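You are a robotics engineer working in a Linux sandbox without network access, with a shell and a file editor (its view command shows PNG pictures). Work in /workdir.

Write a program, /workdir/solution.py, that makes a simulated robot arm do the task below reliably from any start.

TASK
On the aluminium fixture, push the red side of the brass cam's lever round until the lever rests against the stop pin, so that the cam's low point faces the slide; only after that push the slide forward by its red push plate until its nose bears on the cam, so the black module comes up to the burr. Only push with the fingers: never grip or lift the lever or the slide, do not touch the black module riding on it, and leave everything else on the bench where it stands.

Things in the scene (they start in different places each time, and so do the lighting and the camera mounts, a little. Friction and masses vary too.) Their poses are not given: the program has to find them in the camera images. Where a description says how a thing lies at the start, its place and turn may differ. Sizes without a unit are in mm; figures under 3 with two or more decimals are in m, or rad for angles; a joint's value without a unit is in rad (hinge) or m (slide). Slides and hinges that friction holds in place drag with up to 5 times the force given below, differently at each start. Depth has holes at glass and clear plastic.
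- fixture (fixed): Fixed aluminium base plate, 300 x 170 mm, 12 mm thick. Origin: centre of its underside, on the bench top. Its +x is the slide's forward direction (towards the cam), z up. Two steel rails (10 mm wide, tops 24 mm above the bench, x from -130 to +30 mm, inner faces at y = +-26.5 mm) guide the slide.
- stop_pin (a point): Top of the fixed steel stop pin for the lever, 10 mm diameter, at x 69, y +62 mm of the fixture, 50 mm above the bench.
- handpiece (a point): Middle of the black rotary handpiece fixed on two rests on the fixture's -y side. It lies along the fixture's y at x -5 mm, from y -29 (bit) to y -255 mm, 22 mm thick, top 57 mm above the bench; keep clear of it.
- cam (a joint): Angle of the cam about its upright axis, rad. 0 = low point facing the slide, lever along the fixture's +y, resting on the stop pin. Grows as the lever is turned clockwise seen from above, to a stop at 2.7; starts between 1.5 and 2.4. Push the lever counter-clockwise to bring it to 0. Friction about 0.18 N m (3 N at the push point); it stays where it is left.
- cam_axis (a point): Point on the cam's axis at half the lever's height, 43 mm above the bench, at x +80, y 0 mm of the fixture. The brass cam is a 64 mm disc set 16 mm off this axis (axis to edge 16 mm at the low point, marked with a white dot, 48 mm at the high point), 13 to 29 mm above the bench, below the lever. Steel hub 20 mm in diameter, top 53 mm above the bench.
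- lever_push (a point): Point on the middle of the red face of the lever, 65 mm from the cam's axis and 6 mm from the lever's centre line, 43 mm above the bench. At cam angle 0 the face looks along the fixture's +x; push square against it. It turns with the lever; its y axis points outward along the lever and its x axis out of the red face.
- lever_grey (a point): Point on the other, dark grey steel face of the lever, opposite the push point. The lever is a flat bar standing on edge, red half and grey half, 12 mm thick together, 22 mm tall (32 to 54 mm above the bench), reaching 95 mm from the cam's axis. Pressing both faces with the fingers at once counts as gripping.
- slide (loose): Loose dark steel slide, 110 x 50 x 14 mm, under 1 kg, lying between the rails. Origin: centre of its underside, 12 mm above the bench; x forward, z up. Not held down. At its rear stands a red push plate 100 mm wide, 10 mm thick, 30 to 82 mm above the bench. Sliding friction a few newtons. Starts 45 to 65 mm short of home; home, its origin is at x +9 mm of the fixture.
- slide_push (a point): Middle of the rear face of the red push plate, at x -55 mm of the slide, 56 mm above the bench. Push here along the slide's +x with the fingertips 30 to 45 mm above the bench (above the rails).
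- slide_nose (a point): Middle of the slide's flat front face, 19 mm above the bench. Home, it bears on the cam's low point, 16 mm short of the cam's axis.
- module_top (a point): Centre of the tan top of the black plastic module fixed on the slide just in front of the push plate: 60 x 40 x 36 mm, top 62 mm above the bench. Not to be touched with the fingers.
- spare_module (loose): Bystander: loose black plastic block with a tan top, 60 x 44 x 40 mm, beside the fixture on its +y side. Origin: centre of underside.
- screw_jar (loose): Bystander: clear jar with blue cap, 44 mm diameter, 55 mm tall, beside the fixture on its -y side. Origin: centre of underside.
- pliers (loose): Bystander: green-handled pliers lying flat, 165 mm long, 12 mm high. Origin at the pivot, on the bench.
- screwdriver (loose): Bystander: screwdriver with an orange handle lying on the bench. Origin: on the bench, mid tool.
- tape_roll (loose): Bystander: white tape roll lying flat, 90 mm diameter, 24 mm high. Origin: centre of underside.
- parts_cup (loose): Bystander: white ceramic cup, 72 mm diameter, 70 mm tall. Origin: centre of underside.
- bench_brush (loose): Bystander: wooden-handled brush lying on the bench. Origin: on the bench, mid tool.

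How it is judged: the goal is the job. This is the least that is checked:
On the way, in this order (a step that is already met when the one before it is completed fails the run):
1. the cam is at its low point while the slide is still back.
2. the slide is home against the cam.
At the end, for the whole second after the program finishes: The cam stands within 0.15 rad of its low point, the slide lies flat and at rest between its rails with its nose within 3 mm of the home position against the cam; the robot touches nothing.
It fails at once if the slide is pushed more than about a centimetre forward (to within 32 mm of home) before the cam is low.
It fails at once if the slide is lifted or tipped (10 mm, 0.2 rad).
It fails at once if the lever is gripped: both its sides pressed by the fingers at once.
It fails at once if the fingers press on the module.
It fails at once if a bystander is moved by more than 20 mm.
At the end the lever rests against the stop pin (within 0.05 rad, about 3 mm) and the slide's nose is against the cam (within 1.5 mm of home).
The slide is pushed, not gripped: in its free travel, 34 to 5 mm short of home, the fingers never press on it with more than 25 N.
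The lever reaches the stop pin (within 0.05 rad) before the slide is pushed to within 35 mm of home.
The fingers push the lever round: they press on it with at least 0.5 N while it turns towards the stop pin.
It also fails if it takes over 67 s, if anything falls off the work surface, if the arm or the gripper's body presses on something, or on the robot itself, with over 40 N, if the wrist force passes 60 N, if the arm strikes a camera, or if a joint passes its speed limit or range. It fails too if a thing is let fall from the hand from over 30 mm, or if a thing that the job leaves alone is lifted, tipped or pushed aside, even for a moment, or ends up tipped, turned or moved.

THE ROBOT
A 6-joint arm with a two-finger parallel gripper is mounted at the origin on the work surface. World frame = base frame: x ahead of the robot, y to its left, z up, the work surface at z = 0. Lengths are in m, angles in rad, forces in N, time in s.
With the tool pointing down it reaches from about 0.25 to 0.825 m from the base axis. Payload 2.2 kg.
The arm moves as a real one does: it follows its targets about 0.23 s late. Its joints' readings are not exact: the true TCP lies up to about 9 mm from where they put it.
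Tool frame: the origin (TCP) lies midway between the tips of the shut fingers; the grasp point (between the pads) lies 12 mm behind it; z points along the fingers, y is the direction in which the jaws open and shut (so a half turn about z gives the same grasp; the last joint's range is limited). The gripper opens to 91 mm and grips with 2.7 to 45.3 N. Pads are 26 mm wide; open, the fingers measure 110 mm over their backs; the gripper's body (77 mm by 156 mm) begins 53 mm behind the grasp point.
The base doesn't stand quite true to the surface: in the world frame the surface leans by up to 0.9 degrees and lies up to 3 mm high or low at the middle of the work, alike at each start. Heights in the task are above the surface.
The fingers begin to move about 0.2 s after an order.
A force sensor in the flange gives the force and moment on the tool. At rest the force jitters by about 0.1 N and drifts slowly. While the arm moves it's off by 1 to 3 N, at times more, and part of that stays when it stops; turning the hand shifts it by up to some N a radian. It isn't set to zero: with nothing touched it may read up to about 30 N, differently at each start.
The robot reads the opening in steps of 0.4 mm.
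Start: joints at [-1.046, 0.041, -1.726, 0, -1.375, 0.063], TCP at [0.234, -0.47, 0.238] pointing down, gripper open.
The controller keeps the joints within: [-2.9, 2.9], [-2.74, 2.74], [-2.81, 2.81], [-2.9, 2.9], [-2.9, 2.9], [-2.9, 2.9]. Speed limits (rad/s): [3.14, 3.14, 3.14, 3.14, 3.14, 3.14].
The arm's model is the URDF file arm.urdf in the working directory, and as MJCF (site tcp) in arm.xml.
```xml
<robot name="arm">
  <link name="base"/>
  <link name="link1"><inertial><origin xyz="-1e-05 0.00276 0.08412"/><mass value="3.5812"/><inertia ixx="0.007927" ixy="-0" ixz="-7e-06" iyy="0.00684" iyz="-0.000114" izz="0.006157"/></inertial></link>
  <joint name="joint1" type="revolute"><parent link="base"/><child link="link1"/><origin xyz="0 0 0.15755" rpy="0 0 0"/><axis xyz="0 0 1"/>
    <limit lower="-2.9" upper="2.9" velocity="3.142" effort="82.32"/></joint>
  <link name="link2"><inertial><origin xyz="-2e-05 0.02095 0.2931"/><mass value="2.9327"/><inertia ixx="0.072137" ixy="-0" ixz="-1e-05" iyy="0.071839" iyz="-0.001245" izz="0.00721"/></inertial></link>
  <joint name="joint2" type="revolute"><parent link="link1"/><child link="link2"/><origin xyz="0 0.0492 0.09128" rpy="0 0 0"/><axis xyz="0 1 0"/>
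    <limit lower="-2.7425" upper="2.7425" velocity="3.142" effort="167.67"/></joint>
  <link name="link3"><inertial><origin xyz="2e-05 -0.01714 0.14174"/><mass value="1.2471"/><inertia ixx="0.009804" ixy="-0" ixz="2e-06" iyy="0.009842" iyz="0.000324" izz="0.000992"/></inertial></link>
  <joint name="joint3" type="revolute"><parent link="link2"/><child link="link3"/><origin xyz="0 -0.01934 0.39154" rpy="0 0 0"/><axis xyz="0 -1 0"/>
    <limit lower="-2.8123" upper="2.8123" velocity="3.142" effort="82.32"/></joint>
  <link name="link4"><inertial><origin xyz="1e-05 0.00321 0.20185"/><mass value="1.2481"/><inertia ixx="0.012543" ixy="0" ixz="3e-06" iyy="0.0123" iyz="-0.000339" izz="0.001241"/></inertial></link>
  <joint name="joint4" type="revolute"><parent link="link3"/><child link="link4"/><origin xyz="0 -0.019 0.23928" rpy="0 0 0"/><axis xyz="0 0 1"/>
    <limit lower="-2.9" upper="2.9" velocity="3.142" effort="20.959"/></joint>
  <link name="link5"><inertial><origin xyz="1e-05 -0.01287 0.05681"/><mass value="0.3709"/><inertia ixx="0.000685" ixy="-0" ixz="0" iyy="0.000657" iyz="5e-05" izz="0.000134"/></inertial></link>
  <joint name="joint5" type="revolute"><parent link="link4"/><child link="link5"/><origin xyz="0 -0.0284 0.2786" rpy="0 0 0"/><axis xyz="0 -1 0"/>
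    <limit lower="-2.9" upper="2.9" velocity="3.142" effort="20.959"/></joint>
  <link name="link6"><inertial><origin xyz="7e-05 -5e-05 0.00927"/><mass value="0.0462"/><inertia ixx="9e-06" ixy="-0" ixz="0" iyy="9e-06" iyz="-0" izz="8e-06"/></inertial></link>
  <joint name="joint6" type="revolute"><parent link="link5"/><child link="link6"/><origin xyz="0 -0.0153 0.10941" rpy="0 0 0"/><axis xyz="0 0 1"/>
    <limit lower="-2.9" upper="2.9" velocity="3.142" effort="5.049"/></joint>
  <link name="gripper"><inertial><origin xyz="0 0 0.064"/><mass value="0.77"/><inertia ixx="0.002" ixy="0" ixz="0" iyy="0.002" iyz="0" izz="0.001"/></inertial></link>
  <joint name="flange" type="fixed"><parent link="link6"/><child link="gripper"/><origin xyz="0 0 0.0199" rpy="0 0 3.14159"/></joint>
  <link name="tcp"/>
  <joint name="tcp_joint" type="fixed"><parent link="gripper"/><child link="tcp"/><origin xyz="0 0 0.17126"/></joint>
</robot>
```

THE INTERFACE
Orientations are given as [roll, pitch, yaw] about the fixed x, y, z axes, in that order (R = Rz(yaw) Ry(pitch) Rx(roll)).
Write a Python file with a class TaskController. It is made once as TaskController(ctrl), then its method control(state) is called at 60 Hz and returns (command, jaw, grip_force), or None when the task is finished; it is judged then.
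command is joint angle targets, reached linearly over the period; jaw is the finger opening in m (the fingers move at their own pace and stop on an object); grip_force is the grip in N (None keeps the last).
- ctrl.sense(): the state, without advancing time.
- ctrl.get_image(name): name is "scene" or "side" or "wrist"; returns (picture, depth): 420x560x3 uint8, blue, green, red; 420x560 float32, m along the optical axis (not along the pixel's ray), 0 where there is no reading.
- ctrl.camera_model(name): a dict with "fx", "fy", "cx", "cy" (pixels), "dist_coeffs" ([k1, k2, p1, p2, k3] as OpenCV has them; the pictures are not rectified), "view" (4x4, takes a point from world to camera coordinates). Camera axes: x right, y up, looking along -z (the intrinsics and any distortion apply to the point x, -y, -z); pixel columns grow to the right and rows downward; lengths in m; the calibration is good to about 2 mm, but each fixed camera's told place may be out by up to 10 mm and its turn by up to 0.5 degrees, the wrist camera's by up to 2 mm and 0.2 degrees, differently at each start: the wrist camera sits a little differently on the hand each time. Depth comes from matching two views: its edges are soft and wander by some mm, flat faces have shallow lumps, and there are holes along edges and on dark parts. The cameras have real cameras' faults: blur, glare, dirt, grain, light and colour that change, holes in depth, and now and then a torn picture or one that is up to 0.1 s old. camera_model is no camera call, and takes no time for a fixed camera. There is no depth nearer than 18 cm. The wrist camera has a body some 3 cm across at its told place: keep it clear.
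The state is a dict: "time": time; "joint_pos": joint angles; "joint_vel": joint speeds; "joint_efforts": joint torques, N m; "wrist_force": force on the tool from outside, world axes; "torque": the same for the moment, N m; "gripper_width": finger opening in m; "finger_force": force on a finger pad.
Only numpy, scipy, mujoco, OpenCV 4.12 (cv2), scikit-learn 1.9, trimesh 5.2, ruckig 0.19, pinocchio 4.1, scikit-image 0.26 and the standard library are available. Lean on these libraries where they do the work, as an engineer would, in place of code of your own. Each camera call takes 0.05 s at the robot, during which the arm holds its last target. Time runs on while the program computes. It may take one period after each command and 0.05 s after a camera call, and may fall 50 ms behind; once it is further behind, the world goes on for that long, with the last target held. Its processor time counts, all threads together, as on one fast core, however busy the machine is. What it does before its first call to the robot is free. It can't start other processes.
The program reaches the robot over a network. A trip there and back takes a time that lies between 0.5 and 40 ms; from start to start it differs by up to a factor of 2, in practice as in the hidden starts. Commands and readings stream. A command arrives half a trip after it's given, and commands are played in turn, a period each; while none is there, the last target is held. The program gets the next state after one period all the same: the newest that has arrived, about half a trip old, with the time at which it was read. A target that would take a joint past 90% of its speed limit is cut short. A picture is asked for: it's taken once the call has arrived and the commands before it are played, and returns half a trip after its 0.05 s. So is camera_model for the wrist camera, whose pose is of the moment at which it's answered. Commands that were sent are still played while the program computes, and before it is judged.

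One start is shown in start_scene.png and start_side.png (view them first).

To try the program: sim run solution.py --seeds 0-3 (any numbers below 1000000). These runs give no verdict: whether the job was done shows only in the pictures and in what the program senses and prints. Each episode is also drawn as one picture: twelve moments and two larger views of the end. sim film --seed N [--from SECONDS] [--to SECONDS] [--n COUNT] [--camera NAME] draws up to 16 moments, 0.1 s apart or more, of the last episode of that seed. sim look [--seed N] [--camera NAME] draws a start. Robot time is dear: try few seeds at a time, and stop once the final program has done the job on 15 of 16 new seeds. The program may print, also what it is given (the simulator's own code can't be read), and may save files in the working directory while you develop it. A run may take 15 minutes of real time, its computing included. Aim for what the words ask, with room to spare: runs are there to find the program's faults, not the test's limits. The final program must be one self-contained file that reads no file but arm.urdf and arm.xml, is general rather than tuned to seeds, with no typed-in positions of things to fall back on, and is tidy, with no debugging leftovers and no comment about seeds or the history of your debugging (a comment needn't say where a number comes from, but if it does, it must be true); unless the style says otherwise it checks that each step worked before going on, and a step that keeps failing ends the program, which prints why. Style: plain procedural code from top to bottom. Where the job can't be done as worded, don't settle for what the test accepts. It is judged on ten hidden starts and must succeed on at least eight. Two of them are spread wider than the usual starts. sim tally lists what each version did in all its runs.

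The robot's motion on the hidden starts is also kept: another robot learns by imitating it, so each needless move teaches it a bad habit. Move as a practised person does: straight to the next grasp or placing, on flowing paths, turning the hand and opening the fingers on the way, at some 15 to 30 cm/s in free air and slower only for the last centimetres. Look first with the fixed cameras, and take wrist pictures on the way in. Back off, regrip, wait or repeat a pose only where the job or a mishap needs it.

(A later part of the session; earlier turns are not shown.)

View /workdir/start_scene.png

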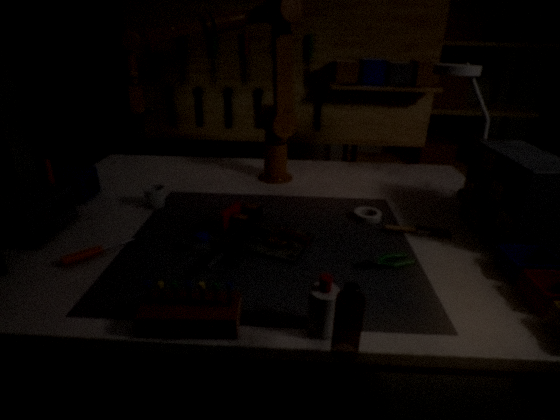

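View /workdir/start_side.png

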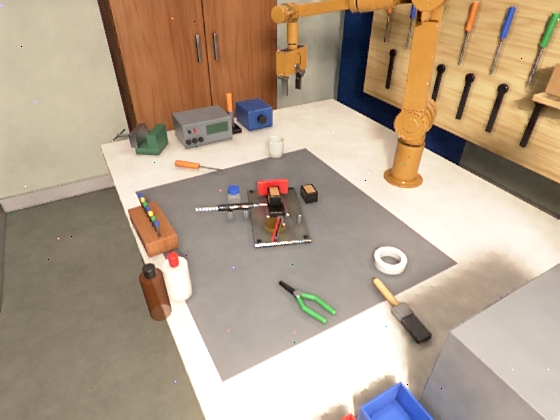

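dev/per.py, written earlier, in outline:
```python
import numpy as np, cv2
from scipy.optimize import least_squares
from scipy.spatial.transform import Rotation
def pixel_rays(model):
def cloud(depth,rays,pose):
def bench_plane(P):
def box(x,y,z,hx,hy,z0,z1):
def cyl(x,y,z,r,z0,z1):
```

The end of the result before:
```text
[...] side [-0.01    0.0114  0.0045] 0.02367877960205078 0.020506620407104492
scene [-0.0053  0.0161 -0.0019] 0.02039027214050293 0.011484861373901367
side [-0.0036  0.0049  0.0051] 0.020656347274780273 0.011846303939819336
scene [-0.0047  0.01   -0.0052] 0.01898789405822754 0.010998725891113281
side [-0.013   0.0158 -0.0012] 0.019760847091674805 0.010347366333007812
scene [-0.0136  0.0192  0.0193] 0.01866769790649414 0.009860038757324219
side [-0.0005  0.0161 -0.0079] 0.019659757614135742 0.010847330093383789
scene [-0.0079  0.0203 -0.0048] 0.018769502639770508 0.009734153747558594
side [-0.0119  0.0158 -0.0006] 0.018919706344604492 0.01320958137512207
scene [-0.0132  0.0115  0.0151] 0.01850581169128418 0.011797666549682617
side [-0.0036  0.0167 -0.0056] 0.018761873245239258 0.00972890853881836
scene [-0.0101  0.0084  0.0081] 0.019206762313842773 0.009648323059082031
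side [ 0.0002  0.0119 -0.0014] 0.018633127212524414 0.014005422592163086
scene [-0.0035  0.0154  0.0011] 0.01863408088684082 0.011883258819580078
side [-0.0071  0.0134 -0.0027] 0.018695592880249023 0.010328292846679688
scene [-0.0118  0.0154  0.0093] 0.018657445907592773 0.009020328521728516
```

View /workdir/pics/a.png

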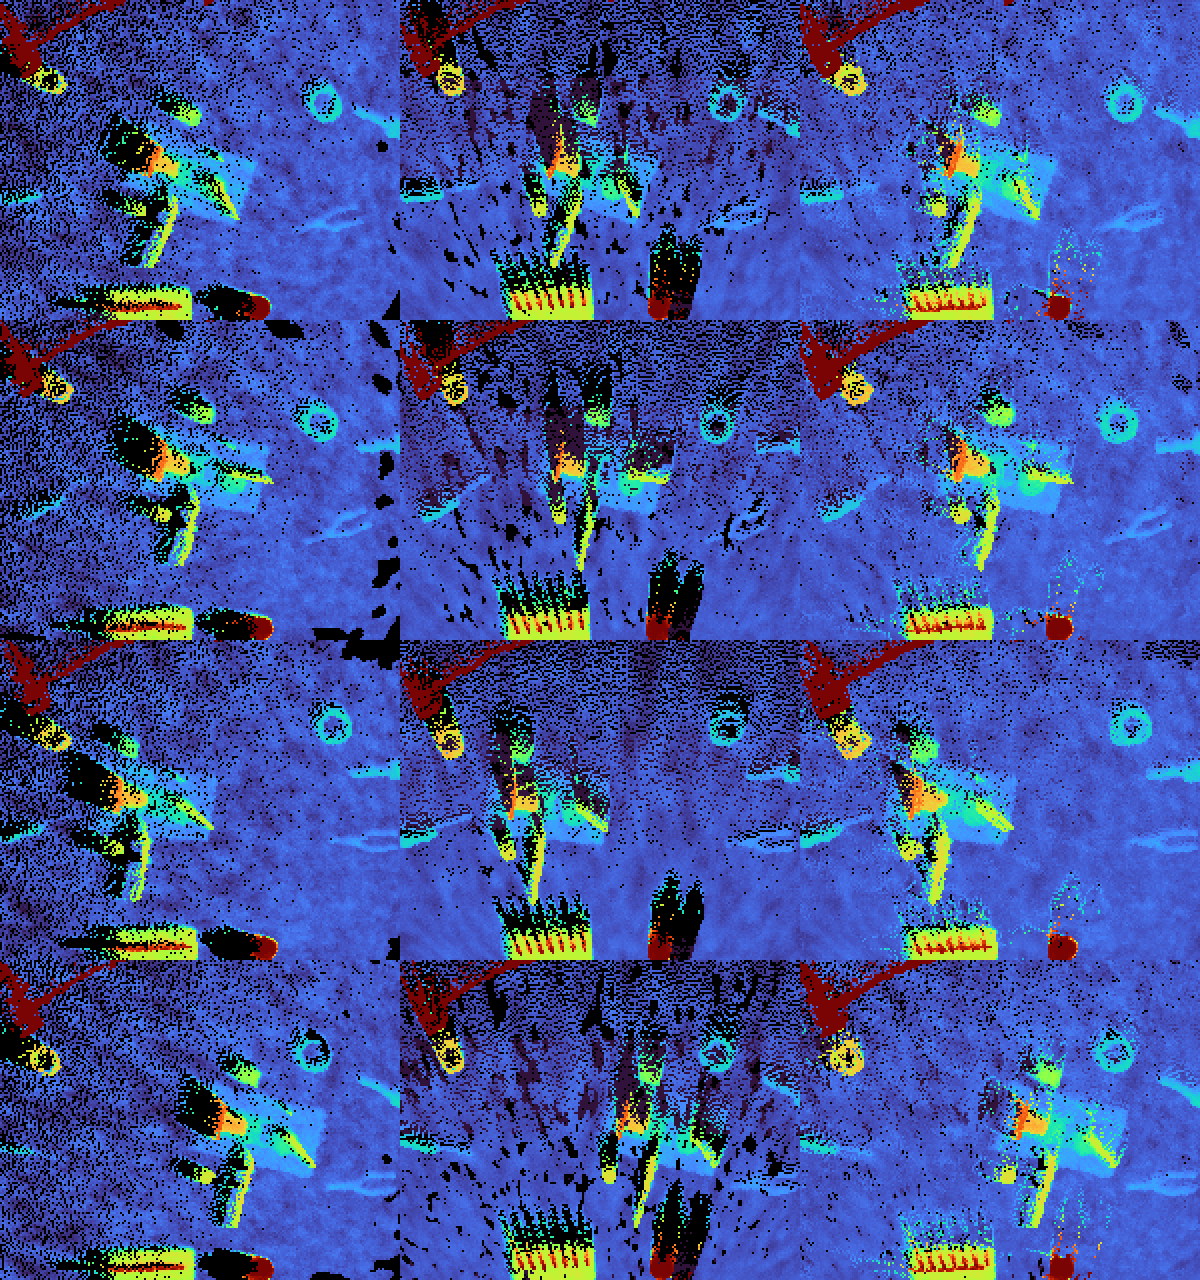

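```bash
cd /workdir; cat >> dev/per.py <<'E'

CELL=.008
def templates():
    g=np.arange(-28,29)*CELL; X,Y=np.meshgrid(g,g,indexing='ij'); out=[]
    for yaw in np.arange(0,2*np.pi,np.pi/24):
        x,y=X*np.cos(yaw)+Y*np.sin(yaw),Y*np.cos(yaw)-X*np.sin(yaw)
        plate=(abs(x)<.15)&(abs(y)<.085); rim=(abs(x)<.18)&(abs(y)<.11)&~plate
        tall=((abs(x+.07)<.04)&(abs(y)<.024))|((abs(x+.096)<.014)&(abs(y)<.05))|((abs(x+.005)<.012)&(y<-.05)&(y>-.22))
        T=np.zeros(X.shape+(3,),np.float32)
        T[rim]=[1,-1,0]; T[plate]=[-1,1,0]; T[tall]=[-2,-1,3]
        out.append((yaw,T))
    return out
def search(P,temps):
    n=(130,150); o=np.array([.05,-.6])
    ij=((P[:,:2]-o)/CELL).astype(int); k=(ij>=0).all(1)&(ij<n).all(1)&(P[:,2]<.15)
    H=np.full(n,-1.); np.maximum.at(H,tuple(ij[k].T),P[k,2])
    F=np.dstack([(H>-1)&(H<.007),(H>=.007)&(H<.036),(H>=.036)&(H<.095)]).astype(np.float32)
    res=[]
    for yaw,T in temps:
        S=cv2.matchTemplate(F,T,cv2.TM_CCORR); i=np.unravel_index(S.argmax(),S.shape)
        res.append((S[i],*(o+(np.array(i)+28.5)*CELL),yaw))
    return np.array(res)
def local(P,p):
    c,s=np.cos(p[2]),np.sin(p[2]); x,y=P[:,0]-p[0],P[:,1]-p[1]
    return np.stack([c*x+s*y,c*y-s*x,P[:,2]],1)
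def lever_angle(L):
    r=np.hypot(L[:,0]-.08,L[:,1]); k=(r>.035)&(r<.1)&(L[:,2]>.036)&(L[:,2]<.065)
    a=np.arctan2(L[k,0]-.08,L[k,1]); g=np.arange(-.1,2.8,.02)
    return g[(np.abs(a[:,None]-g)*r[k,None]<.008).sum(0).argmax()]
def fit(P,p,scale,n=1500):
    L=local(P,p); k=(((abs(L[:,0]-.01)<.185)&(abs(L[:,1])<.1))|((abs(L[:,0])<.03)&(L[:,1]<0)&(L[:,1]>-.19)))&(L[:,2]>.006)&(L[:,2]<.095)
    Q=P[k]; Q=Q[::max(1,len(Q)//n)]
    r=least_squares(lambda p:sdf(local(Q,p),p[3],p[4]),p,loss='cauchy',f_scale=scale,x_scale=[1,1,10,15,1],max_nfev=20,xtol=1e-4,ftol=1e-3)
    return r.x,np.mean(abs(r.fun)<2*scale),len(Q),r.nfev
def level(P):
    k=(P[:,0]>.15)&(P[:,0]<.95)&(np.abs(P[:,1])<.5); c=bench_plane(P[k]); P=P.copy(); P[:,2]-=P[:,:2]@c[:2]+c[2]; return P,c
def coarse(Ps,temps):
    P=np.vstack(Ps); res=search(P,temps); b=res[res[:,0].argmax()]
    p=np.r_[b[1:],0,-.046]; p[3]=lever_angle(local(P,p))
    return fit(P,p,.004)[0],res
E
cat > dev/t2.py <<'E'
import sys; sys.path.insert(0,'dev')
from per import *
import pickle,glob,time
cv2.setNumThreads(1)
np.set_printoptions(precision=4,suppress=True)
T=templates()
for f in sorted(glob.glob('data/fix*')):
    D=pickle.load(open(f,'rb')); Ps=[]
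    for n in ['side','scene']:
        m=D[n+'_m']; Ps.append(level(cloud(D[n][0][1],pixel_rays(m),np.linalg.inv(m['view']))[0])[0])
    for S in [Ps,Ps[:1],Ps[1:]]:
        t=time.time(); p,res=coarse(S,T); b=res[res[:,0].argmax()]
        far=abs((res[:,3]-b[3]+np.pi)%(2*np.pi)-np.pi)>.6
        print(p,b,res[far,0].max(),round(time.time()-t,3))
    print()
E
OMP_NUM_THREADS=1 python dev/t2.py
```

```text
[ 0.5914  0.0117  1.9156  2.051  -0.049 ] [1020.        0.59      0.004     1.9635] 561.0 0.211
[ 0.5873  0.0127  1.9134  1.976  -0.0495] [1034.        0.582     0.02      1.8326] 551.0 0.175
[ 0.5941  0.0109  1.9099  1.9953 -0.0484] [815.       0.606    0.012    1.9635] 439.0 0.176

[ 0.5792  0.0509  1.6219  2.1569 -0.0519] [1025.        0.582     0.052     1.5708] 542.0 0.196
[ 0.5805  0.0537  1.6136  2.1273 -0.0543] [1016.        0.582     0.06      1.5708] 540.0 0.168
[ 0.5787  0.0501  1.6212  2.1452 -0.058 ] [849.       0.582    0.044    1.7017] 455.0 0.19

[ 0.4733  0.0555  1.1671  2.0027 -0.0386] [1073.        0.47      0.052     1.1781] 606.0 0.186
[ 0.4701  0.0552  1.1634  2.0026 -0.0397] [1071.        0.47      0.06      1.1781] 611.0 0.163
[ 0.475   0.0562  1.1688  2.0029 -0.0379] [846.       0.478    0.06     1.1781] 467.0 0.163

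[ 0.4877 -0.1081  1.2217  1.7064 -0.0421] [954.       0.486   -0.1      1.1781] 533.0 0.209
[ 0.4904 -0.1064  1.2271  1.7352 -0.043 ] [998.       0.494   -0.1      1.1781] 507.0 0.174
[ 0.4717 -0.1093  1.2293  1.7626 -0.0458] [701.       0.478   -0.1      1.1781] 437.0 0.188

[ 0.5814 -0.0266  1.2122  2.3425 -0.0444] [1071.        0.582    -0.028     1.1781] 595.0 0.186
[ 0.5835 -0.029   1.2091  2.3169 -0.0455] [1071.        0.582    -0.028     1.1781] 671.0 0.152
[ 0.5798 -0.025   1.223   2.2801 -0.0438] [882.       0.582   -0.02     1.1781] 561.0 0.155

[ 0.5233  0.0032  1.3982  1.5422 -0.0517] [1024.        0.526    -0.004     1.4399] 582.0 0.173
[ 0.5217  0.0053  1.3842  1.5288 -0.053 ] [1037.       0.526    0.012    1.309] 553.0 0.163
[ 0.5242  0.0015  1.392   1.5098 -0.0565] [752.       0.526   -0.004    1.4399] 431.0 0.165

[ 0.5577 -0.1264  1.4436  2.1501 -0.0406] [1031.        0.558    -0.124     1.4399] 595.0 0.183
[ 0.5516 -0.1212  1.4392  2.1333 -0.0341] [1060.        0.55     -0.116     1.4399] 567.0 0.165
[ 0.5583 -0.1327  1.4539  2.1427 -0.0379] [868.       0.566   -0.132    1.4399] 429.0 0.155

[ 0.5727  0.1506  1.3353  2.2018 -0.0468] [1116.       0.574    0.156    1.309] 630.0 0.189
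[ 0.5765  0.1479  1.3237  2.1971 -0.0525] [1123.       0.582    0.148    1.309] 641.0 0.165
[ 0.5711  0.1572  1.3295  2.228  -0.0517] [841.      0.574   0.156   1.309] 442.0 0.158
```

```bash
cd /workdir; (cat dev/per.py; cat <<'E'
import mujoco,pickle,time
M=mujoco.MjModel.from_xml_path('arm.xml'); DD=mujoco.MjData(M); TEMPS=templates()
def fk(q):
    DD.qpos[:]=q; mujoco.mj_kinematics(M,DD); return DD.site_xpos[0].copy(),DD.site_xmat[0].reshape(3,3).copy()
def ik(w,q):
    R=Rotation.from_euler('ZYX',[w[3],w[4],np.pi]).as_matrix(); q=q.copy(); J=np.zeros((6,6))
    for _ in range(3):
        p,r=fk(q); mujoco.mj_comPos(M,DD); mujoco.mj_jacSite(M,DD,J[:3],J[3:],0)
        q+=np.linalg.solve(J,np.r_[w[:3]-p,Rotation.from_matrix(R@r.T).as_rotvec()])
    return q
class TaskController:
    def __init__(s,c): s.c=c; s.g=s.run(); s.log=[]; s.pics=[]
    def control(s,st):
        s.st=st; q=next(s.g,None)
        if q is None:
            pickle.dump((s.log,s.pics,s.p),open(f'/workdir/data/hov_{time.time():.3f}.pkl','wb')); return None
        s.log.append((st,q.copy())); return q,0.,20.
    def move(s,w,T):
        w0=s.w; n=int(T*60)
        for i in range(1,n+1):
            u=i/n; s.w=w0+(w-w0)*u**3*(10-15*u+6*u*u); s.q=ik(s.w,s.q); yield s.q
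    def pic(s):
        a=s.c.sense(); im=s.c.get_image('wrist'); b=s.c.sense(); m=s.c.camera_model('wrist'); c=s.c.sense()
        print(s.st['time'],a['time'],b['time'],c['time']); s.pics.append((im,m,a,b,c))
    def run(s):
        Ps=[]
        for n in ['side','scene']:
            m=s.c.camera_model(n); Ps.append(level(cloud(s.c.get_image(n)[1],pixel_rays(m),np.linalg.inv(m['view']))[0])[0])
        p,_=coarse(Ps,TEMPS); s.p=p; print(p)
        s.q=s.st['joint_pos'].copy(); x,R=fk(s.q); s.w=np.r_[x,np.arctan2(R[1,0],R[0,0]),0]
        def W(x,y,z,yaw,t=0): return np.r_[p[0]+x*np.cos(p[2])-y*np.sin(p[2]),p[1]+x*np.sin(p[2])+y*np.cos(p[2]),z,p[2]+yaw,t]
        a=p[3]+.5
        yield from s.move(W(.08+.075*np.sin(a),.075*np.cos(a),.13,-p[3]),2.5)
        yield from s.move(s.w,.6); s.pic()
        yield from s.move(s.w+[0,0,-.03,0,0],.5)
        yield from s.move(s.w,.5); s.pic()
        yield from s.move(W(.03,.04,.125,0),1.5)
        yield from s.move(s.w,.5); s.pic()
        yield from s.move(s.w+[0,0,.004,0,0],1.01/60)
        yield from s.move(s.w,.7)
        yield from s.move(W(-.1,0,.13,0,-.25),1.2)
        yield from s.move(s.w,.5); s.pic()
E
) > dev/hover.py; sim run dev/hover.py --seeds 0-1
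```

```text
seed 0: ran (10.44 s, 0.18 s of it while the program computed)
  peaks (forces smoothed over 0.04 s; joint_speed as a share of its limit): {'wrist_N': 0.7, 'joint_speed': 0.77}
  printed:
    [ 0.47393615  0.0563317   1.17314202  2.03107768 -0.04023817]
    3.4 3.4 3.4667 3.4833
    4.4833 4.4833 4.55 4.5667
    6.5667 6.5667 6.625 6.6417
    9.0583 9.0583 9.125 9.1333
seed 1: ran (10.4 s, 0.17 s of it while the program computed)
  peaks (forces smoothed over 0.04 s; joint_speed as a share of its limit): {'wrist_N': 0.73, 'joint_speed': 0.84}
  printed:
    [ 0.59195107  0.0135301   1.90930141  2.06004079 -0.05075251]
    3.3833 3.3833 3.45 3.4583
    4.4583 4.4583 4.525 4.5333
    6.5333 6.5333 6.6 6.6083
    9.025 9.025 9.0917 9.1
seed 0 drawn, picture: /workdir/pics/film_10_0.png
seed 1 drawn, picture: /workdir/pics/film_10_1.png
2 run
```

```bash
cd /workdir; cat > dev/t3.py <<'E'
import sys; sys.path.insert(0,'dev')
from per import *
import pickle,glob,time
np.set_printoptions(precision=4,suppress=True,linewidth=150)
rows=[]
for f in sorted(glob.glob('data/hov*')):
    log,pics,p=pickle.load(open(f,'rb')); r=[];r2=[]
    for (im,dp),m,a,b,c in pics:
        P,ok=cloud(dp,pixel_rays(m),np.linalg.inv(m['view'])); Q,c=level(P)
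        L=local(Q,p); k=(abs(L[:,0]-.13)<.012)&(abs(L[:,1])<.06)&(L[:,2]<.02)
        x=fit(Q,p,.002,3000); print(c, c@[p[0],p[1],1],x,np.median(L[k,2]))
        Z=np.zeros(dp.shape); Z[ok]=Q[:,2]
        z=cv2.applyColorMap(np.clip((Z+.01)/.11*255,0,255).astype(np.uint8),cv2.COLORMAP_TURBO); z[~ok]=0
        r.append(im); r2.append(z)
    rows+= [np.hstack(r[1:]),np.hstack(r2[1:])]
cv2.imwrite('pics/a.png',np.vstack(rows))
t=np.array([s['time'] for s,q in log]); qc=np.array([q for s,q in log]); qm=np.array([s['joint_pos'] for s,q in log]); F=np.array([s['wrist_force'] for s,q in log])
i=np.where((t>6.5)&(t<7.3))[0]
for k in i: print(round(t[k],3),round((qc[k,2]-qc[i[0],2])*1e3,2),round((qm[k,2]-qm[i[0],2])*1e3,2))
for k in range(0,len(t),15): print(round(t[k],2),F[k]-F[0],(qc[k]-qm[k])*1e3)
E
python dev/t3.py; python -c "import matplotlib"
```

View /workdir/pics/a.png

View /workdir/pics/film_10_0.png

```text
[-0.0128  0.018   0.0132] 0.008150101328845796 (array([ 0.4764,  0.0597,  1.163 ,  1.9976, -0.0377]), np.float64(0.49983771502758845), 3081, 6) 0.007256759480917576
[-0.0213  0.016   0.0191] 0.009903428434999932 (array([ 0.4761,  0.0601,  1.1641,  2.0088, -0.0383]), np.float64(0.49379652605459057), 3224, 6) 0.006532218335232569
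[0.0042 0.0208 0.0009] 0.004102392328507776 (array([ 0.4795,  0.0606,  1.1567,  1.9811, -0.0394]), np.float64(0.9554244509996722), 3051, 7) 0.011192424293935835
[0.0025 0.0143 0.0025] 0.00452976911750014 (array([ 0.4807,  0.0594,  1.1561,  1.9923, -0.041 ]), np.float64(0.9659974093264249), 3088, 6) nan
[ 0.0067  0.0192 -0.0013] 0.002967555559330812 (array([ 0.5929,  0.0203,  1.9062,  1.9913, -0.0489]), np.float64(0.9622037155669443), 3122, 8) 0.010739137682355763
[-0.0127 -0.0058  0.0177] 0.010065251465136253 (array([ 0.5916,  0.0183,  1.9099,  2.0165, -0.048 ]), np.float64(0.5021304490331039), 3051, 7) 0.006453417194328304
[ 0.0066  0.015  -0.    ] 0.004089860159455344 (array([ 0.5912,  0.0176,  1.9001,  1.9892, -0.0492]), np.float64(0.9522071025555924), 3013, 5) 0.01118703781152087
[0.0038 0.0103 0.0008] 0.0032052715303885265 (array([ 0.5919,  0.0177,  1.9044,  1.9639, -0.0506]), np.float64(0.9623188405797102), 3105, 5) nan
6.517 0.0 0.0
6.533 3.62 -0.12
6.625 3.62 -0.17
6.642 3.62 -0.19
6.658 3.62 -0.2
6.675 3.62 -0.22
6.692 3.62 -0.28
6.708 3.62 -0.25
6.725 3.62 -0.22
6.742 3.62 -0.27
6.758 3.62 -0.22
6.775 3.62 -0.18
6.792 3.62 -0.23
6.808 3.62 -0.22
6.825 3.62 -0.28
6.842 3.62 -0.25
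6.858 3.62 -0.24
6.875 3.62 -0.26
6.892 3.62 -0.19
6.908 3.62 -0.22
6.925 3.62 -0.23
6.942 3.62 -0.26
6.958 3.62 -0.18
6.975 3.62 -0.18
6.992 3.62 -0.22
7.008 3.62 -0.26
7.025 3.62 -0.22
7.042 3.62 -0.27
7.058 3.62 -0.21
7.075 3.62 -0.23
7.092 3.62 -0.19
7.108 3.62 -0.25
7.125 3.62 -0.2
7.142 3.62 -0.23
7.158 3.62 -0.21
7.175 3.62 -0.23
7.192 3.62 -0.19
7.208 3.62 -0.26
7.225 3.62 -0.21
7.242 3.62 -0.22
7.258 3.62 -0.18
7.275 3.62 -0.25
7.292 3.62 -0.24
0.0 [0. 0. 0.] [ 0.0646 -1.2885 -1.3382 -0.1085  1.73    0.0831]
0.53 [-0.6881  0.4436 -0.0095] [ 12.668   -9.8748 -13.1331  -0.1195   4.194    2.8114]
0.78 [-0.2161  0.4008 -0.8696] [ 63.1662 -41.175  -53.9031  -0.0639  11.7007  15.8889]
1.03 [-0.8378 -1.333   2.1368] [142.003  -69.3087 -88.7359  -0.0951  19.3409  44.8871]
1.28 [1.1367 1.4373 1.0097] [232.6268 -52.3726 -81.0419  -0.0631  28.0872  89.1032]
1.53 [0.0699 2.7279 0.6242] [283.592   28.1116 -14.753   -0.1317  41.5105 112.9833]
1.78 [-0.5707  3.4528  0.981 ] [254.7665 126.7321  82.9038  -0.1798  43.5622  84.1782]
2.03 [ 1.9188  4.4758 -0.1593] [177.5579 161.7397 141.962   -0.1063  23.4641  33.1173]
2.28 [3.9422 4.8553 1.7236] [100.6692 133.8078 136.0092  -0.0941   2.3502   1.4698]
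2.53 [1.5515 5.9526 0.1244] [42.6217 74.4004 83.2529 -0.1711 -5.1176 -7.0659]
2.78 [2.0533 5.4149 1.3701] [ 9.0622 21.1589 25.0008 -0.104  -6.2243 -3.2824]
3.03 [2.2823 4.7317 0.3333] [ 1.5817  3.4798  4.1931 -0.17   -1.6725 -0.7312]
3.28 [2.035  4.7932 0.0678] [ 0.5785  0.749   0.8498 -0.0905 -0.4613 -0.2048]
3.61 [1.8649 4.988  0.0784] [ 0.0808  5.765  -5.4405 -0.1223 11.1826 -0.0433]
3.86 [2.0001 4.9467 0.3428] [  0.0573  19.0251 -23.5066  -0.1522  37.668   -0.032 ]
4.11 [ 3.1092  5.2642 -0.9749] [-0.0175  2.9204 -5.661  -0.1859  8.5828 -0.0003]
4.36 [ 2.0266  4.9919 -0.1048] [ 0.0006  0.4532 -1.2628 -0.1124  1.2557 -0.0532]
4.68 [ 1.9424  4.735  -0.4171] [ -1.7716  -2.6944  -3.2858  -0.0643   0.4331 -25.2033]
4.93 [ 1.6686  4.973  -0.3062] [ -20.9593  -31.9753  -29.3582   -0.1517    2.359  -242.2859]
5.18 [2.1429 6.5397 1.2819] [ -45.8545  -63.8763  -59.5353   -0.0978    2.7601 -530.1424]
5.43 [ 0.8528  7.7542 -2.2532] [ -58.3743  -72.7362  -65.3613   -0.1573   -0.448  -650.4502]
5.68 [-1.99    9.9312 -1.3047] [ -49.2007  -55.0487  -45.5373   -0.1209   -3.8463 -509.1341]
5.93 [-4.3121  9.1991 -0.3203] [ -23.5663  -25.3195  -17.2793   -0.0784   -5.3729 -210.6172]
6.18 [-5.4429  8.7646  0.0782] [ -8.142   -9.1106  -2.5362  -0.1293  -5.4029 -34.7107]
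6.43 [-5.1807  9.7296  0.1985] [-2.9002 -2.9826 -0.386  -0.116  -2.8331 -4.1015]
6.76 [-4.8812  8.7719  0.2687] [-0.1581 -3.5753  3.5429 -0.1216 -6.1914 -0.1544]
7.01 [-4.3472  8.7948  0.0734] [ 0.0637 -0.311   3.5825 -0.1564 -1.0583  0.0024]
7.26 [-4.5728  8.8019 -0.0564] [ 0.1011 -0.0587  3.5014 -0.1226 -0.2026  0.0237]
7.51 [-5.0745  8.5027  0.2794] [-12.2507   8.2513  13.4899   9.2791  -4.0008 -15.698 ]
7.76 [-5.0409  7.6119  2.2102] [-71.7222  60.7461  68.7234  56.582  -31.3119 -89.5358]
8.01 [-6.3955  9.7854  1.3539] [-105.1491  107.5592  130.3841   81.1521  -70.7935 -126.2455]
8.26 [-5.9106  7.153   0.704 ] [-74.3839  96.9538 119.9051  58.5214 -71.5447 -84.5139]
8.51 [-4.5328  7.288   0.9808] [-20.6213  33.2296  39.8204  19.3011 -25.5371 -24.8288]
8.76 [-4.737   7.8239  1.1938] [-2.4978  5.1346  5.4594  2.9252 -3.5174 -3.2894]
9.01 [-5.4769  7.8425  1.2175] [-0.9637  1.1617  0.8896  0.4403 -0.3098 -0.3183]
numpy/_core/fromnumeric.py:3860: RuntimeWarning: Mean of empty slice.
  return _methods._mean(a, axis=axis, dtype=dtype,
numpy/_core/_methods.py:144: RuntimeWarning: invalid value encountered in scalar divide
  ret = ret.dtype.type(ret / rcount)
Traceback (most recent call last):
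  File "<string>", line 1, in <module>
    import matplotlib
ModuleNotFoundError: No module named 'matplotlib'
```

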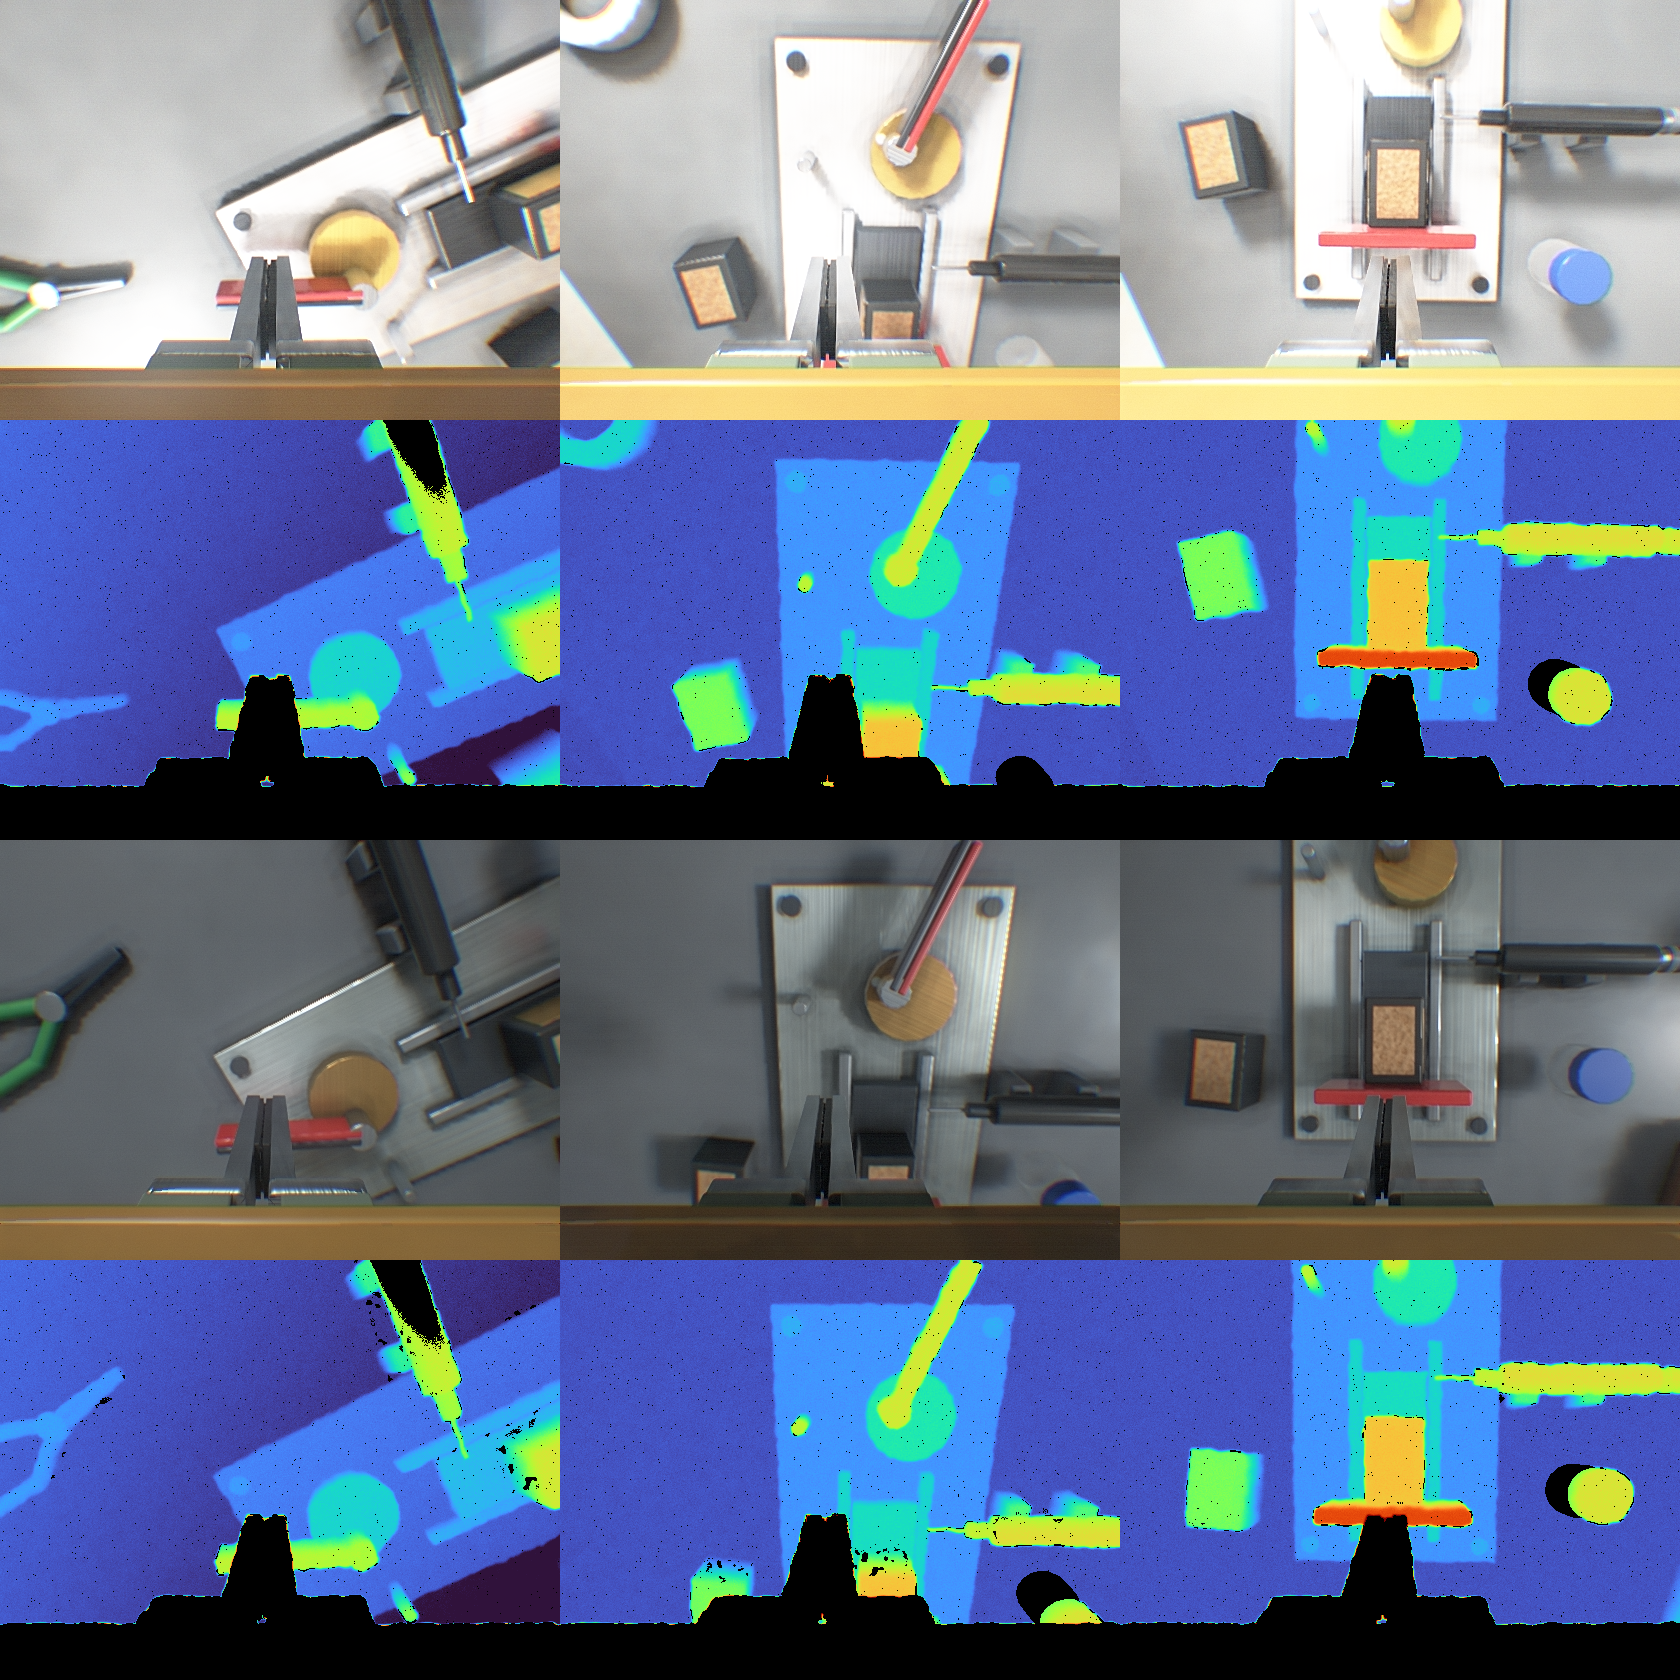

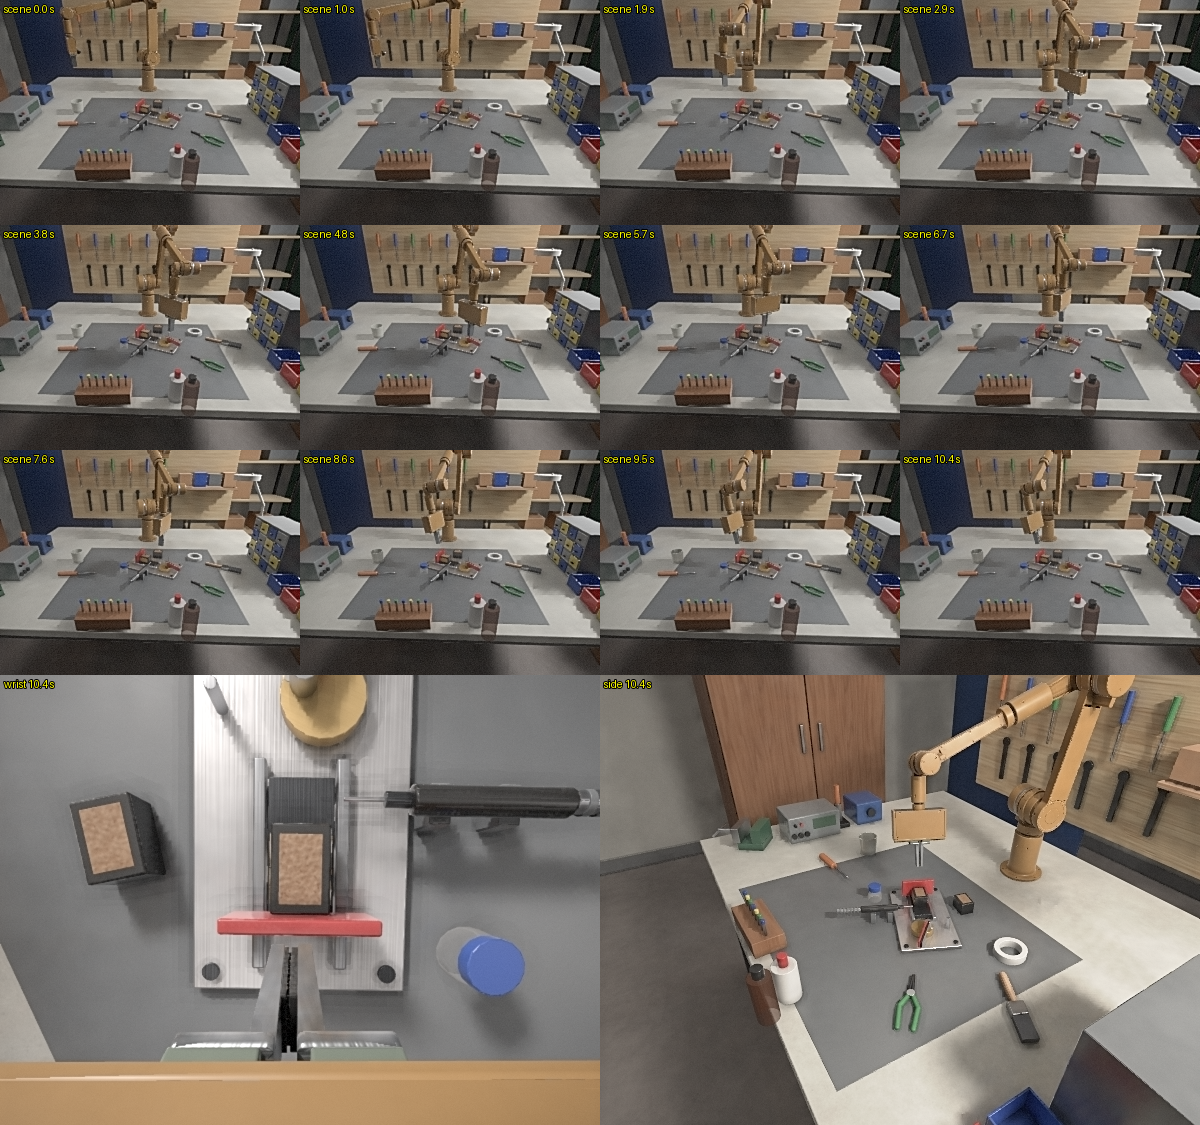

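```bash
cd /workdir; cat > dev/t4.py <<'E'
import numpy as np,pickle,glob
np.set_printoptions(precision=2,suppress=True,linewidth=150)
from scipy.optimize import least_squares
from scipy.signal import lfilter
for f in sorted(glob.glob('data/hov*')):
    log,pics,p=pickle.load(open(f,'rb'))
    t=np.array([s['time'] for s,q in log]); qc=np.array([q for s,q in log]); qm=np.array([s['joint_pos'] for s,q in log])
    i=np.where((t>6.47)&(t<7.2))[0]
    for k in i[::2]: print(round(t[k],3),(qc[k]-qc[i[0]])*1e3,(qm[k]-qm[i[0]])*1e3)
    g=np.arange(0,t[-1],.002)
    for j in range(6):
        def r(x):
            u=np.interp(g-x[0],t,qc[:,j])-qc[0,j]
            for tau in x[1:3]:
                a=np.exp(-.002/tau); u=lfilter([1-a],[1,-a],u)
            return np.interp(t,g,u)+qc[0,j]-qm[:,j]
        s=least_squares(r,[.05,.1,.05],bounds=(.001,1)); print(j,s.x*1e3,s.fun.std()*1e3,abs(s.fun).max()*1e3)
E
python dev/t4.py
```

```text
6.483 [0. 0. 0. 0. 0. 0.] [0. 0. 0. 0. 0. 0.]
6.517 [ 0.  0.  0. -0.  0.  0.] [-0.4  -0.56 -0.13 -0.1  -0.47 -0.99]
6.55 [ 0.  0.  0. -0.  0.  0.] [-0.83 -0.94 -0.22 -0.08 -0.71 -1.7 ]
6.658 [ 0.   -4.68  3.93 -0.   -8.61  0.  ] [-1.74 -1.9  -0.45 -0.13 -1.38 -3.1 ]
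6.692 [ 0.   -4.68  3.93  0.   -8.61  0.  ] [-1.93 -2.04 -0.55 -0.08 -1.53 -3.3 ]
6.725 [ 0.   -4.68  3.93 -0.   -8.61  0.  ] [-2.09 -2.27 -0.55 -0.09 -1.77 -3.48]
6.758 [ 0.   -4.68  3.93 -0.   -8.61  0.  ] [-2.19 -2.7  -0.5  -0.03 -2.68 -3.59]
6.792 [ 0.   -4.68  3.93 -0.   -8.61  0.  ] [-2.24 -3.32 -0.51 -0.07 -4.05 -3.71]
6.825 [ 0.   -4.68  3.93  0.   -8.61  0.  ] [-2.37 -4.15 -0.52 -0.09 -5.31 -3.72]
6.858 [ 0.   -4.68  3.93 -0.   -8.61  0.  ] [-2.39 -4.82 -0.51 -0.07 -6.51 -3.79]
6.892 [ 0.   -4.68  3.93  0.   -8.61  0.  ] [-2.33 -5.55 -0.5  -0.11 -7.4  -3.87]
6.925 [ 0.   -4.68  3.93  0.   -8.61  0.  ] [-2.35 -6.02 -0.51 -0.09 -8.19 -3.88]
6.958 [ 0.   -4.68  3.93 -0.   -8.61  0.  ] [-2.41 -6.49 -0.55 -0.09 -8.87 -3.89]
6.992 [ 0.   -4.68  3.93 -0.   -8.61  0.  ] [-2.38 -6.77 -0.5  -0.08 -9.33 -3.92]
7.025 [ 0.   -4.68  3.93  0.   -8.61  0.  ] [-2.4  -7.   -0.48 -0.08 -9.72 -3.9 ]
7.058 [ 0.   -4.68  3.93 -0.   -8.61  0.  ] [ -2.38  -7.1   -0.52  -0.1  -10.03  -3.93]
7.092 [ 0.   -4.68  3.93  0.   -8.61  0.  ] [ -2.38  -7.24  -0.48  -0.1  -10.24  -3.92]
7.125 [ 0.   -4.68  3.93 -0.   -8.61  0.  ] [ -2.37  -7.29  -0.53  -0.1  -10.44  -3.94]
7.158 [ 0.   -4.68  3.93 -0.   -8.61  0.  ] [ -2.39  -7.32  -0.53  -0.05 -10.54  -3.98]
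7.192 [ 0.   -4.68  3.93  0.   -8.61  0.  ] [ -2.36  -7.36  -0.5   -0.12 -10.69  -3.96]
0 [ 89.94 103.    64.03] 1.8878632174277616 5.9402458215979115
1 [146.67 127.55   1.  ] 2.301361149678886 6.050655032118602
2 [97.61 87.77 87.77] 4.254381797865574 8.477560237495796
3 [130.04 137.36   1.  ] 0.44613283922599056 3.790562532979925
4 [ 69.99 100.43 100.4 ] 2.2574700402386187 7.135000990867724
5 [ 78.82 124.67  54.36] 0.4832563928193761 2.5764292523835497
6.483 [0. 0. 0. 0. 0. 0.] [0. 0. 0. 0. 0. 0.]
6.517 [0. 0. 0. 0. 0. 0.] [-0.39 -0.41  0.03 -0.02 -0.33 -0.68]
6.625 [-0.   -4.19  3.62  0.   -7.81  0.  ] [-1.41 -1.34 -0.15 -0.07 -1.09 -1.83]
6.658 [-0.   -4.19  3.62  0.   -7.81  0.  ] [-1.57 -1.51 -0.17 -0.05 -1.22 -1.99]
6.692 [ 0.   -4.19  3.62  0.   -7.81  0.  ] [-1.73 -1.67 -0.25 -0.1  -1.57 -2.19]
6.725 [-0.   -4.19  3.62  0.   -7.81  0.  ] [-1.86 -2.16 -0.19 -0.03 -2.63 -2.28]
6.758 [ 0.   -4.19  3.62  0.   -7.81  0.  ] [-2.   -2.77 -0.2  -0.06 -3.87 -2.4 ]
6.792 [ 0.   -4.19  3.62 -0.   -7.81  0.  ] [-2.04 -3.48 -0.21 -0.   -5.07 -2.44]
6.825 [-0.   -4.19  3.62  0.   -7.81  0.  ] [-2.12 -4.23 -0.25 -0.06 -5.97 -2.46]
6.858 [-0.   -4.19  3.62  0.   -7.81  0.  ] [-2.12 -4.75 -0.22 -0.05 -6.85 -2.46]
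6.892 [-0.   -4.19  3.62  0.   -7.81  0.  ] [-2.2  -5.21 -0.16 -0.   -7.54 -2.52]
6.925 [-0.   -4.19  3.62  0.   -7.81  0.  ] [-2.2  -5.56 -0.21  0.   -8.05 -2.54]
6.958 [ 0.   -4.19  3.62 -0.   -7.81  0.  ] [-2.2  -5.78 -0.16 -0.01 -8.52 -2.55]
6.992 [-0.   -4.19  3.62  0.   -7.81  0.  ] [-2.26 -5.96 -0.19 -0.05 -8.88 -2.53]
7.025 [-0.   -4.19  3.62  0.   -7.81  0.  ] [-2.22 -6.05 -0.19 -0.06 -9.1  -2.58]
7.058 [ 0.   -4.19  3.62  0.   -7.81  0.  ] [-2.19 -6.14 -0.19 -0.06 -9.31 -2.63]
7.092 [-0.   -4.19  3.62  0.   -7.81  0.  ] [-2.24 -6.24 -0.17 -0.03 -9.56 -2.58]
7.125 [ 0.   -4.19  3.62  0.   -7.81  0.  ] [-2.22 -6.2  -0.17 -0.08 -9.62 -2.53]
7.158 [ 0.   -4.19  3.62  0.   -7.81  0.  ] [-2.29 -6.22 -0.19 -0.08 -9.75 -2.57]
7.192 [-0.   -4.19  3.62  0.   -7.81  0.  ] [-2.22 -6.22 -0.16 -0.01 -9.81 -2.56]
0 [ 93.17 112.56  43.76] 2.140190808995237 5.836978114542202
1 [137.48 128.29   1.  ] 2.6037553024689064 5.647173325278504
2 [133.7  126.33   2.32] 3.6238843053165044 9.15313898735759
3 [123.51 134.5    1.  ] 0.4282484623847603 3.685283825983284
4 [ 75.3  111.85  66.21] 1.7320217835186313 5.616561202502313
5 [ 59.84 108.42  80.18] 0.4882950685717221 3.043466844587839
```

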